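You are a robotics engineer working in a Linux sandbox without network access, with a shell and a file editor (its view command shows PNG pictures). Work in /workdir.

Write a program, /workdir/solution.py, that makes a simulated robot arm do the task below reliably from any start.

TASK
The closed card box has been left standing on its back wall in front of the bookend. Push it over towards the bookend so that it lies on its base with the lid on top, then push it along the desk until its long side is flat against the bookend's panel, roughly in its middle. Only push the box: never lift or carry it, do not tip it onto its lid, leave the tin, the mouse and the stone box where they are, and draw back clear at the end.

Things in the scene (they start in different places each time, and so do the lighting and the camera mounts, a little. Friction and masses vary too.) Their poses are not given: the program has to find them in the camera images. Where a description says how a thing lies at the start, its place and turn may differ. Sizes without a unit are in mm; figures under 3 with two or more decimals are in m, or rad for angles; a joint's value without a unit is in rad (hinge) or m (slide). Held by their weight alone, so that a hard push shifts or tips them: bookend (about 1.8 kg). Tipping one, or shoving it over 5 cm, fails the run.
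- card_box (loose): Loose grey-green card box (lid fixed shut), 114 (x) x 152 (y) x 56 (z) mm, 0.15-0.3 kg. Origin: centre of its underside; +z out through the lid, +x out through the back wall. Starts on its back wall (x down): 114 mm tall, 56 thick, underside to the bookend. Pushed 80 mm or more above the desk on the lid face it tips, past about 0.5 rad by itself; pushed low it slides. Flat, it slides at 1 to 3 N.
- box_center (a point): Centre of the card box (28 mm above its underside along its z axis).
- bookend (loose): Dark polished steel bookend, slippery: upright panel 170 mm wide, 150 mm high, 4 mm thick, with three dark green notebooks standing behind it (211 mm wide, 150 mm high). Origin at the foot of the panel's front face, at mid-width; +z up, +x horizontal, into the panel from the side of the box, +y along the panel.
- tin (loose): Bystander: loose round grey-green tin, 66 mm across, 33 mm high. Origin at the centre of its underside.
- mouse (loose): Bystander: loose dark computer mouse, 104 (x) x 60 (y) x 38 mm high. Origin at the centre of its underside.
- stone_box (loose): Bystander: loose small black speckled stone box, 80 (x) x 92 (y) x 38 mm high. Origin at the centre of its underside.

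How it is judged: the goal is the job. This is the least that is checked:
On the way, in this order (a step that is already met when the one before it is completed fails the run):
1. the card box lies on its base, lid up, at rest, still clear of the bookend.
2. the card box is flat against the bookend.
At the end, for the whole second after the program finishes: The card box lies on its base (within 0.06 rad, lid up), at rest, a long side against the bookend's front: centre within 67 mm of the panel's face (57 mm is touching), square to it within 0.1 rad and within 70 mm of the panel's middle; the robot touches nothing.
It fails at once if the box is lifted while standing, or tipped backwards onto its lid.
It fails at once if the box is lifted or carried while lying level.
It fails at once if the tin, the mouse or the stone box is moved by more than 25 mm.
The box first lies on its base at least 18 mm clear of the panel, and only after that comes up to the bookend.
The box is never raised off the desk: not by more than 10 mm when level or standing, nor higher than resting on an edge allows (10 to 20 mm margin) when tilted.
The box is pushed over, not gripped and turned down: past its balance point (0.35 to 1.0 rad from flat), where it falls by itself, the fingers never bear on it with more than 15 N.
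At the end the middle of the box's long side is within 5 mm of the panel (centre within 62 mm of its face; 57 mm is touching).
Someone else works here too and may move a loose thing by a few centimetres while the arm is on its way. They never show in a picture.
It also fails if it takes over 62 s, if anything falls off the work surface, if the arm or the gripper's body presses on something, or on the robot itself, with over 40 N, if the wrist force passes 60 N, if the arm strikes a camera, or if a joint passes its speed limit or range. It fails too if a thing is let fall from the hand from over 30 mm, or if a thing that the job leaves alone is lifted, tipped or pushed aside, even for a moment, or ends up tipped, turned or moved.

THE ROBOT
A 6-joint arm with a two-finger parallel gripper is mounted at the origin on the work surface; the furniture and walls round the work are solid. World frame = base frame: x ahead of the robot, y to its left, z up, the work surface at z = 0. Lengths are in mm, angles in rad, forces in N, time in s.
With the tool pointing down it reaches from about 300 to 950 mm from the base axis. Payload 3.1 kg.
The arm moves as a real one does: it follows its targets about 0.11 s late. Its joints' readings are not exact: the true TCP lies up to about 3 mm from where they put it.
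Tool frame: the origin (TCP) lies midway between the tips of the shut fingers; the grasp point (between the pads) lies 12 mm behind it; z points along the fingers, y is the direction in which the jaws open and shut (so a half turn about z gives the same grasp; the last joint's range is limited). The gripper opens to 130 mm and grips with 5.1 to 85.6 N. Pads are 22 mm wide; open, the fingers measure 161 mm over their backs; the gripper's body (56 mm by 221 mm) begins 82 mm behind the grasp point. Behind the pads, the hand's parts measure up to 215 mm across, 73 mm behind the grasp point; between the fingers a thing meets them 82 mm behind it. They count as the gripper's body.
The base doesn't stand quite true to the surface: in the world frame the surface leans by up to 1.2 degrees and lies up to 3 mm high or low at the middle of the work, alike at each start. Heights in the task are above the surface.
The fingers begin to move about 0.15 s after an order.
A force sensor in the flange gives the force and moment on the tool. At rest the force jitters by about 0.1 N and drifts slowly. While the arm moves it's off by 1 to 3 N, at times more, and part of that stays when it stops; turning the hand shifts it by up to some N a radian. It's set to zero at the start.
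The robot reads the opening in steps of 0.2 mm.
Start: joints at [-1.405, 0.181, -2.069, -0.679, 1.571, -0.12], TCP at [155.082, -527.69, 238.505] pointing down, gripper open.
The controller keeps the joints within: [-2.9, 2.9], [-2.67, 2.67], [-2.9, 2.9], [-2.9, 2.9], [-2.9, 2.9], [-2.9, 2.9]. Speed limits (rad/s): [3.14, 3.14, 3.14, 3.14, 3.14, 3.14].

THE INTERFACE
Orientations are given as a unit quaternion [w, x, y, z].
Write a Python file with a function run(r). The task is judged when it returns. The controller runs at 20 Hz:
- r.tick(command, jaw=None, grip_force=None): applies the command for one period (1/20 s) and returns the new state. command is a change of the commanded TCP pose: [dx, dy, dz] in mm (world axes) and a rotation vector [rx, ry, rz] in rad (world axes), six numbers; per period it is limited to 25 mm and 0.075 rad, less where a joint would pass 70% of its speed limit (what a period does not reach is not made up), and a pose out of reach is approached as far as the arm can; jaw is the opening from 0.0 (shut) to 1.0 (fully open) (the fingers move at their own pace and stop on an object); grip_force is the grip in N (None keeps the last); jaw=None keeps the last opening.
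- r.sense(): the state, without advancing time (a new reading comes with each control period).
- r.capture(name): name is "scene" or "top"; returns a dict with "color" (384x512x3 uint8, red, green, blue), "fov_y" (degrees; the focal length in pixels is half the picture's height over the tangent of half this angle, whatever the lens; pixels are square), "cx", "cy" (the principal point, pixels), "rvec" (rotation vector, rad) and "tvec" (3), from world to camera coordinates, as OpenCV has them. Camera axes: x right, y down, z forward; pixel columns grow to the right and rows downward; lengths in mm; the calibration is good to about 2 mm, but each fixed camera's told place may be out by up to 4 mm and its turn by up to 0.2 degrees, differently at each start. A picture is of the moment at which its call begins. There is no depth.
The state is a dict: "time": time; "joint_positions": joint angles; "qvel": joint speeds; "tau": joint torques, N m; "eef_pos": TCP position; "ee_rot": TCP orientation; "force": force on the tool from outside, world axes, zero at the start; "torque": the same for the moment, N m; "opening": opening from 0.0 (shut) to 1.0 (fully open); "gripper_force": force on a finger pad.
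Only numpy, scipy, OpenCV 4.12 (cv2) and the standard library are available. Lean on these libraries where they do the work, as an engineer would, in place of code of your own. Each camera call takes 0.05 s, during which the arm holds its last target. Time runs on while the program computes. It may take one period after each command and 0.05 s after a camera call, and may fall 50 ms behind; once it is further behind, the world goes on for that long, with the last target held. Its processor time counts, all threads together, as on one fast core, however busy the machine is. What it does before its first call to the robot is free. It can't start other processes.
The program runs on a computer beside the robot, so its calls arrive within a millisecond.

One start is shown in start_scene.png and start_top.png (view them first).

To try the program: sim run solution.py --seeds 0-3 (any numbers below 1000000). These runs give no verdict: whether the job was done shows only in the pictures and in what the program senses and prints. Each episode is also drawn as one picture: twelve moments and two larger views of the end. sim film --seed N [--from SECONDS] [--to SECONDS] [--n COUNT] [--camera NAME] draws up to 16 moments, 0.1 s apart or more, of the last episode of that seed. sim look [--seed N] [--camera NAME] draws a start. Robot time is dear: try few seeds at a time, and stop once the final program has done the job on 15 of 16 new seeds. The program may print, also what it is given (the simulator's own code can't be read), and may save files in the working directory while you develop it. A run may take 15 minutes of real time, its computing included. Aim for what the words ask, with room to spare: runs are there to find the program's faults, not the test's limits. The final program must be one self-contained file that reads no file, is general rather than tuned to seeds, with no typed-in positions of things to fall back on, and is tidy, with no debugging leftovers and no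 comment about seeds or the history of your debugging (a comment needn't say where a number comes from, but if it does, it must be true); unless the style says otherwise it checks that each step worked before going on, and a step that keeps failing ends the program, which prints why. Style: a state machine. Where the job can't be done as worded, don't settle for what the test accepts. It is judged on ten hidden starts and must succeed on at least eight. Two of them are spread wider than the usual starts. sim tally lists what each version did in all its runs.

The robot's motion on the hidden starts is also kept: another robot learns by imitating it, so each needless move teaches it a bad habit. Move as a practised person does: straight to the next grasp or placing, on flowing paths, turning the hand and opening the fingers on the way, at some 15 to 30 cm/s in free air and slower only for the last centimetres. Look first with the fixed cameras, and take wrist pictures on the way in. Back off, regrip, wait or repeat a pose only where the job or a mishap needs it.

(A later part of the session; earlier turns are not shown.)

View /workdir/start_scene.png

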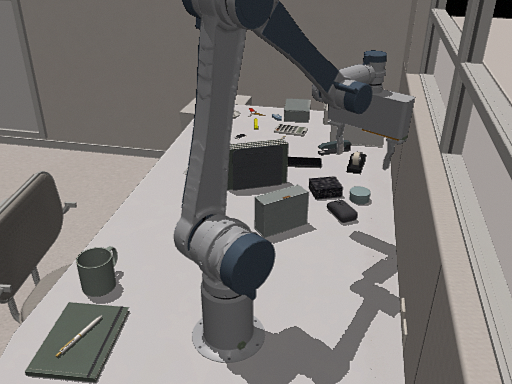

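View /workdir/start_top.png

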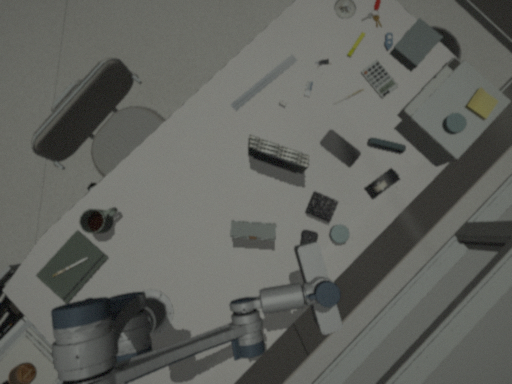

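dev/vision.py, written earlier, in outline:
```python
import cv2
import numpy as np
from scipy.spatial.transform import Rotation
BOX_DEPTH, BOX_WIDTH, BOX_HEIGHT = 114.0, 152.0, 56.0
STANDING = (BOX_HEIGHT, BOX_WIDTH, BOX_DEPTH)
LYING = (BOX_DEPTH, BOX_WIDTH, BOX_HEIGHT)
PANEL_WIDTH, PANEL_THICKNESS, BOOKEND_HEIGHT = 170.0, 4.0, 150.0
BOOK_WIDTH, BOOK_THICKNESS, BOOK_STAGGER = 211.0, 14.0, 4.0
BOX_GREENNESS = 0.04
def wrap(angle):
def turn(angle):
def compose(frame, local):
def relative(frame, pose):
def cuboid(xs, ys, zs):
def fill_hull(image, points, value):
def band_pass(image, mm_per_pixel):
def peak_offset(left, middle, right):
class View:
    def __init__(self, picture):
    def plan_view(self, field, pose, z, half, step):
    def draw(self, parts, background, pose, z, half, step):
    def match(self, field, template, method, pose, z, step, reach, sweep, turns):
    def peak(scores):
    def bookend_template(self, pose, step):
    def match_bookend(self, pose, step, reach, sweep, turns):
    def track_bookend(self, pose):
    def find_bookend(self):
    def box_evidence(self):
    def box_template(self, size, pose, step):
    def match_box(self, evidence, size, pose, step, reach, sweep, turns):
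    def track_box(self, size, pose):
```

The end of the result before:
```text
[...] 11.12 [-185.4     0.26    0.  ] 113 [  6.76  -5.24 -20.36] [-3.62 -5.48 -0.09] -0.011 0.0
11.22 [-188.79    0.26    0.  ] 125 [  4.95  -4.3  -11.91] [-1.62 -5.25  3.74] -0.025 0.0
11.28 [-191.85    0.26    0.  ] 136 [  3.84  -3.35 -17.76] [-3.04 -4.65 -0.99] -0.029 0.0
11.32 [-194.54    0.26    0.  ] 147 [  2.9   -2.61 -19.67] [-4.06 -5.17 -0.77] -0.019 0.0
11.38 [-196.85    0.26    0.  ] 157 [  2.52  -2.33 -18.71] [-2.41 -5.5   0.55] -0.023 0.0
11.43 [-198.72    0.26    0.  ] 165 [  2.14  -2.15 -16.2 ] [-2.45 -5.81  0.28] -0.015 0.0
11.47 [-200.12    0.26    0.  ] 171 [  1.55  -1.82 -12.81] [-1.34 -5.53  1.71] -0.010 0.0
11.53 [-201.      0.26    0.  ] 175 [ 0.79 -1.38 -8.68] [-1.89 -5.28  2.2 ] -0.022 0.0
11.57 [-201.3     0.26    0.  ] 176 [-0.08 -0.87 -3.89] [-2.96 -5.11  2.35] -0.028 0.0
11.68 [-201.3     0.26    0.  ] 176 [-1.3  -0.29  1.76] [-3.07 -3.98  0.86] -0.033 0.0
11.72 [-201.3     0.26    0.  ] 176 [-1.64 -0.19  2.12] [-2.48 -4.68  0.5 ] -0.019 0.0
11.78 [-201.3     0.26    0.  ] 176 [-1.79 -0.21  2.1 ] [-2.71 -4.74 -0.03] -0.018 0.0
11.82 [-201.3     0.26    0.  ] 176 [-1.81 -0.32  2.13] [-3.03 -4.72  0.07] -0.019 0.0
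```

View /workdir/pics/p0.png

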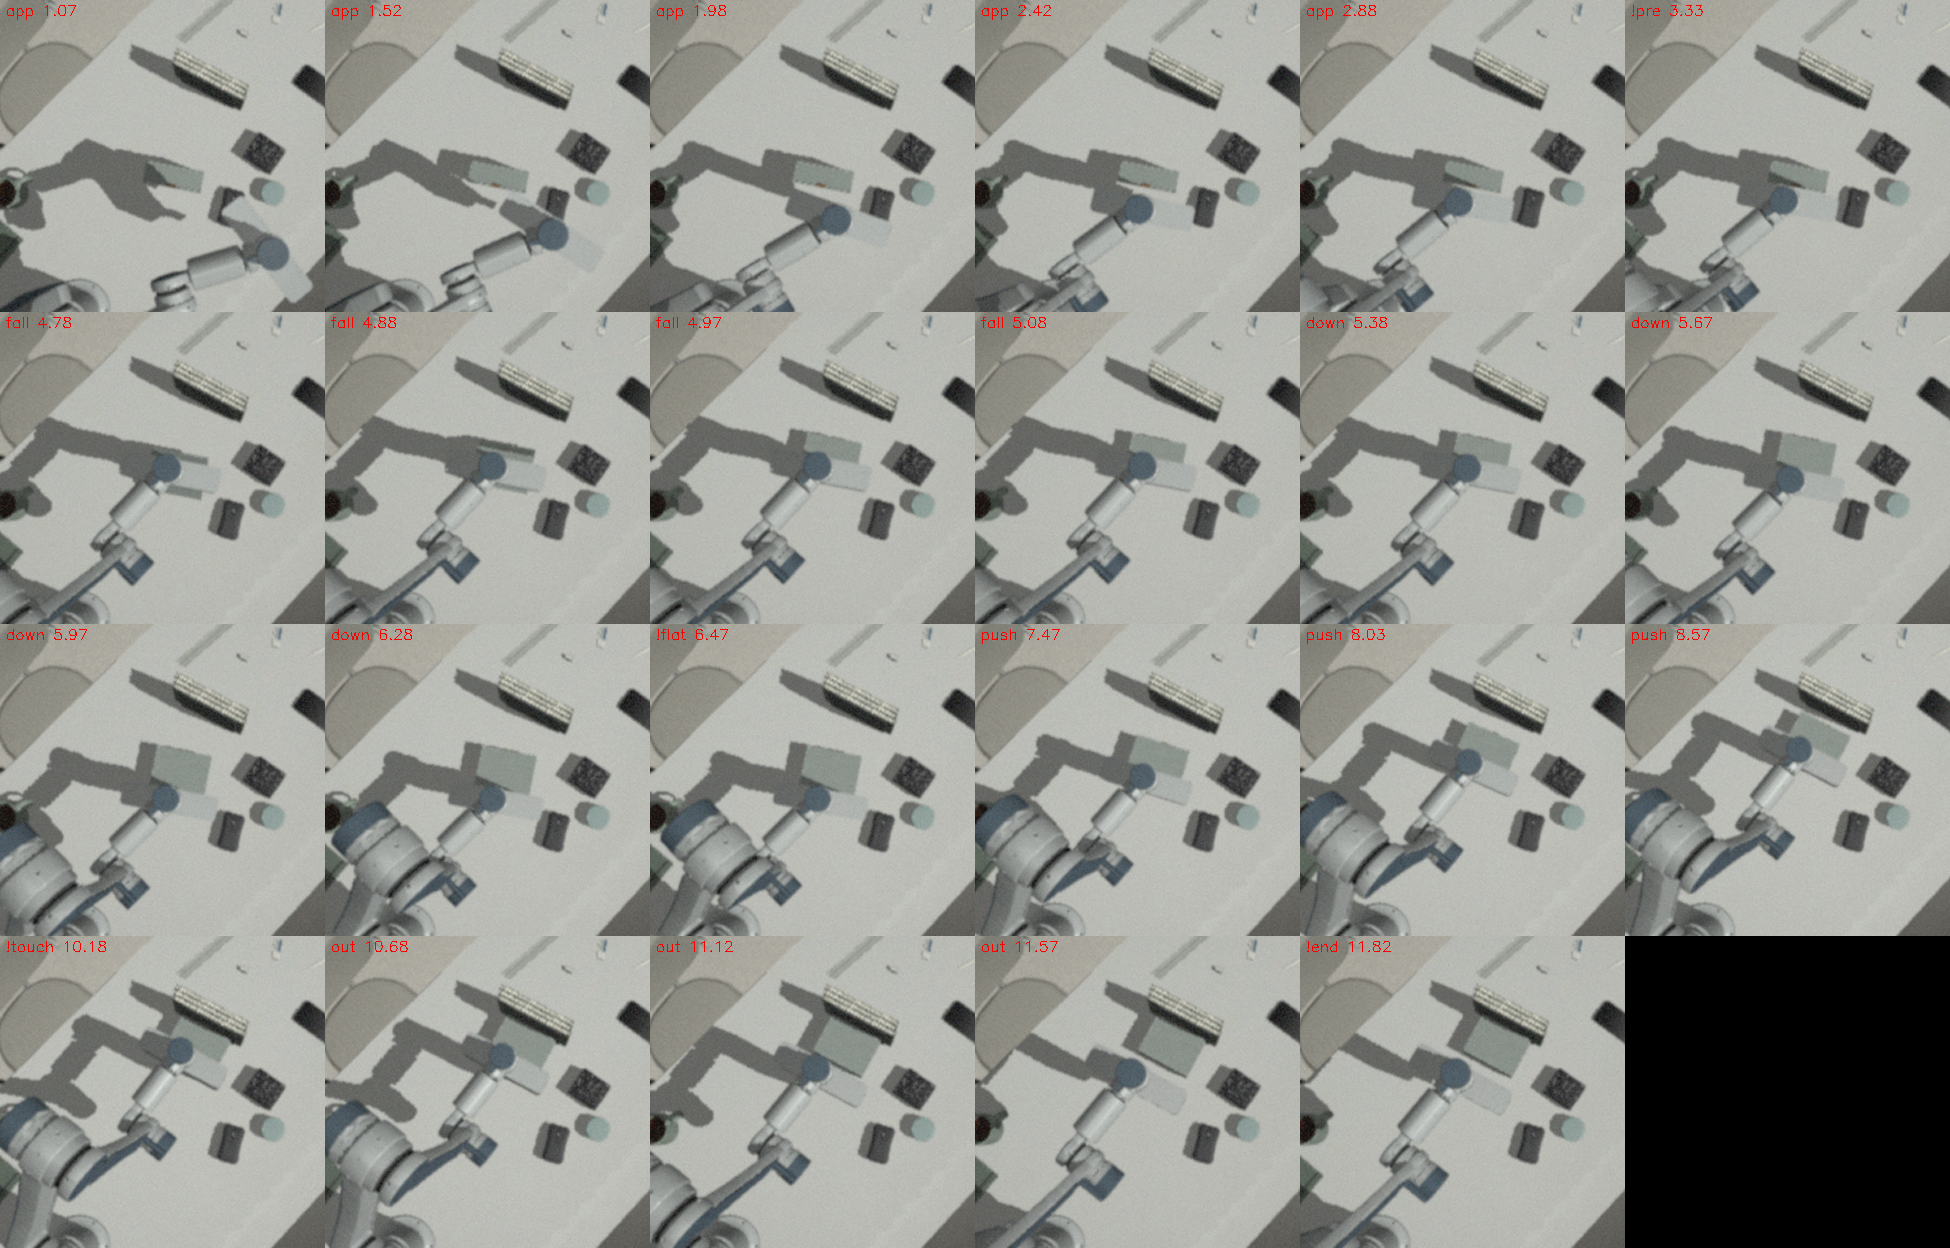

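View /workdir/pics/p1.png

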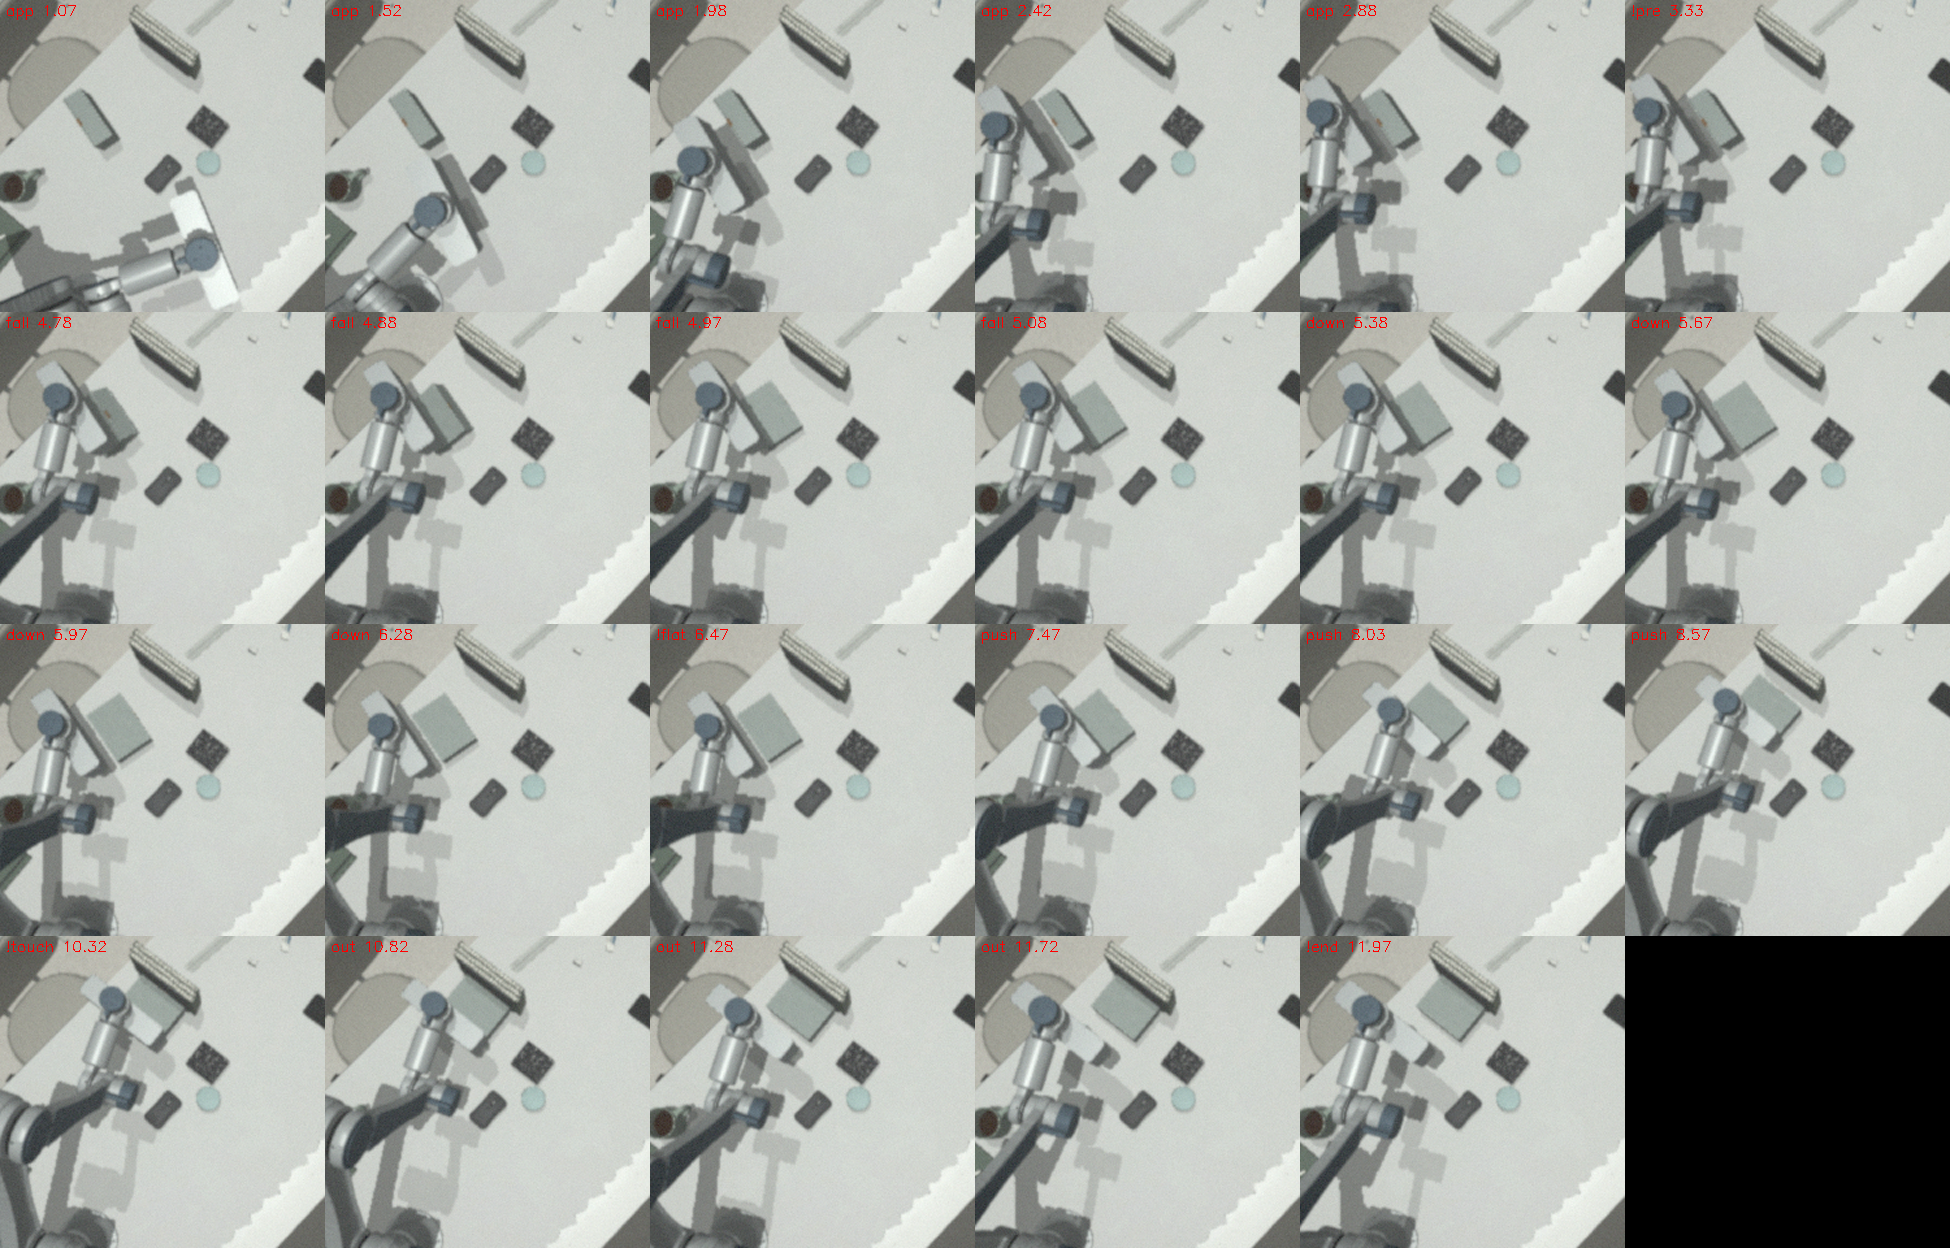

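```bash
cd /workdir; time (for s in $(seq 50 209); do p=$(sim look --seed $s --camera top | awk '{print $2}'); mv $p looks/top_$s.png; done)
cat > dev/tv2.py <<'E'
import sys,glob,pickle,time; sys.path.insert(0,'dev')
from vision import *
np.set_printoptions(suppress=True,precision=2,linewidth=200)
cal=pickle.load(open(sorted(glob.glob('data/g_*.pkl'))[0],'rb'))['top']
res=[]
for s in range(10,210):
    p=dict(cal,color=cv2.imread('looks/top_%d.png'%s)[...,::-1].copy())
    v=View(p); b,sb=v.find_bookend(); x,sx=v.find_box(b)
    res.append(np.r_[s,b,sb,x,sx,relative(b,x)])
res=np.array(res); np.save('data/res.npy',res)
print(res.min(0));print(res.max(0))
print(res[np.argsort(res[:,4])[:5]]);o=np.argsort(res[:,8])[:10];print(res[o])
ims=[]
for s in np.r_[res[o,0],res[np.argsort(-res[:,8])[:2],0]].astype(int):
    p=dict(cal,color=cv2.imread('looks/top_%d.png'%s)[...,::-1].copy());v=View(p)
    g=cv2.GaussianBlur(v.greenness,(0,0),1)
    ims.append(np.vstack([p['color'][90:310,120:360,::-1]*1.6,np.dstack([100+g[90:310,120:360]*2000]*3)]))
cv2.imwrite('pics/g.png',cv2.resize(np.clip(np.vstack([np.hstack(ims[:6]),np.hstack(ims[6:])]),0,255).astype(np.uint8),None,fx=1.35,fy=1.35))
E
python3 dev/tv2.py
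```

View /workdir/pics/g.png

```text
[  10.    468.4  -513.23   -0.88    0.62  245.61 -489.26   -1.14    0.17 -259.79 -293.73   -0.39]
[ 209.    685.78 -170.18   -0.22    0.93  512.8    -8.36    0.06    1.32 -159.69   40.33    0.31]
[[  75.    522.26 -433.71   -0.43    0.62  319.36 -332.71   -0.16    1.02 -226.55    6.63    0.27]
 [  88.    562.33 -317.99   -0.45    0.63  337.76 -232.15   -0.57    1.01 -239.57  -20.23   -0.12]
 [  71.    529.32 -413.61   -0.47    0.65  296.13 -318.44   -0.65    0.81 -250.95  -21.42   -0.18]
 [ 100.    611.59 -349.71   -0.88    0.66  459.78 -180.45   -0.61    0.76 -227.2    -8.5     0.27]
 [  55.    539.23 -369.25   -0.71    0.68  356.54 -203.6    -0.44    0.99 -246.5     7.      0.27]]
[[ 193.    556.77 -402.02   -0.82    0.8   381.14 -212.17   -0.8     0.17 -258.62    2.13    0.02]
 [  78.    611.17 -268.91   -0.34    0.83  354.26 -489.26   -0.73    0.19 -168.16 -293.73   -0.39]
 [  99.    613.3  -225.75   -0.26    0.82  396.91 -413.49   -0.33    0.21 -159.69 -237.84   -0.07]
 [  36.    543.12 -400.15   -0.6     0.74  345.42 -267.07   -0.38    0.27 -238.31   -2.36    0.22]
 [ 169.    603.58 -319.04   -0.42    0.88  360.97 -230.41   -0.31    0.5  -257.66  -18.      0.11]
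 [ 177.    588.72 -307.43   -0.52    0.82  374.44 -219.66   -0.27    0.56 -229.43  -31.32    0.25]
 [  90.    647.03 -202.51   -0.62    0.9   434.86  -84.12   -0.4     0.6  -241.42  -27.35    0.22]
 [ 172.    629.46 -201.26   -0.69    0.77  432.08  -53.92   -0.64    0.6  -245.96  -13.08    0.05]
 [ 158.    629.57 -264.8    -0.52    0.68  435.42 -134.94   -0.21    0.62 -232.99   16.51    0.31]
 [  98.    603.03 -174.58   -0.66    0.87  398.19  -22.62   -0.96    0.64 -254.97   -5.98   -0.29]]

real	3m41.902s
user	0m4.099s
sys	0m0.932s
```

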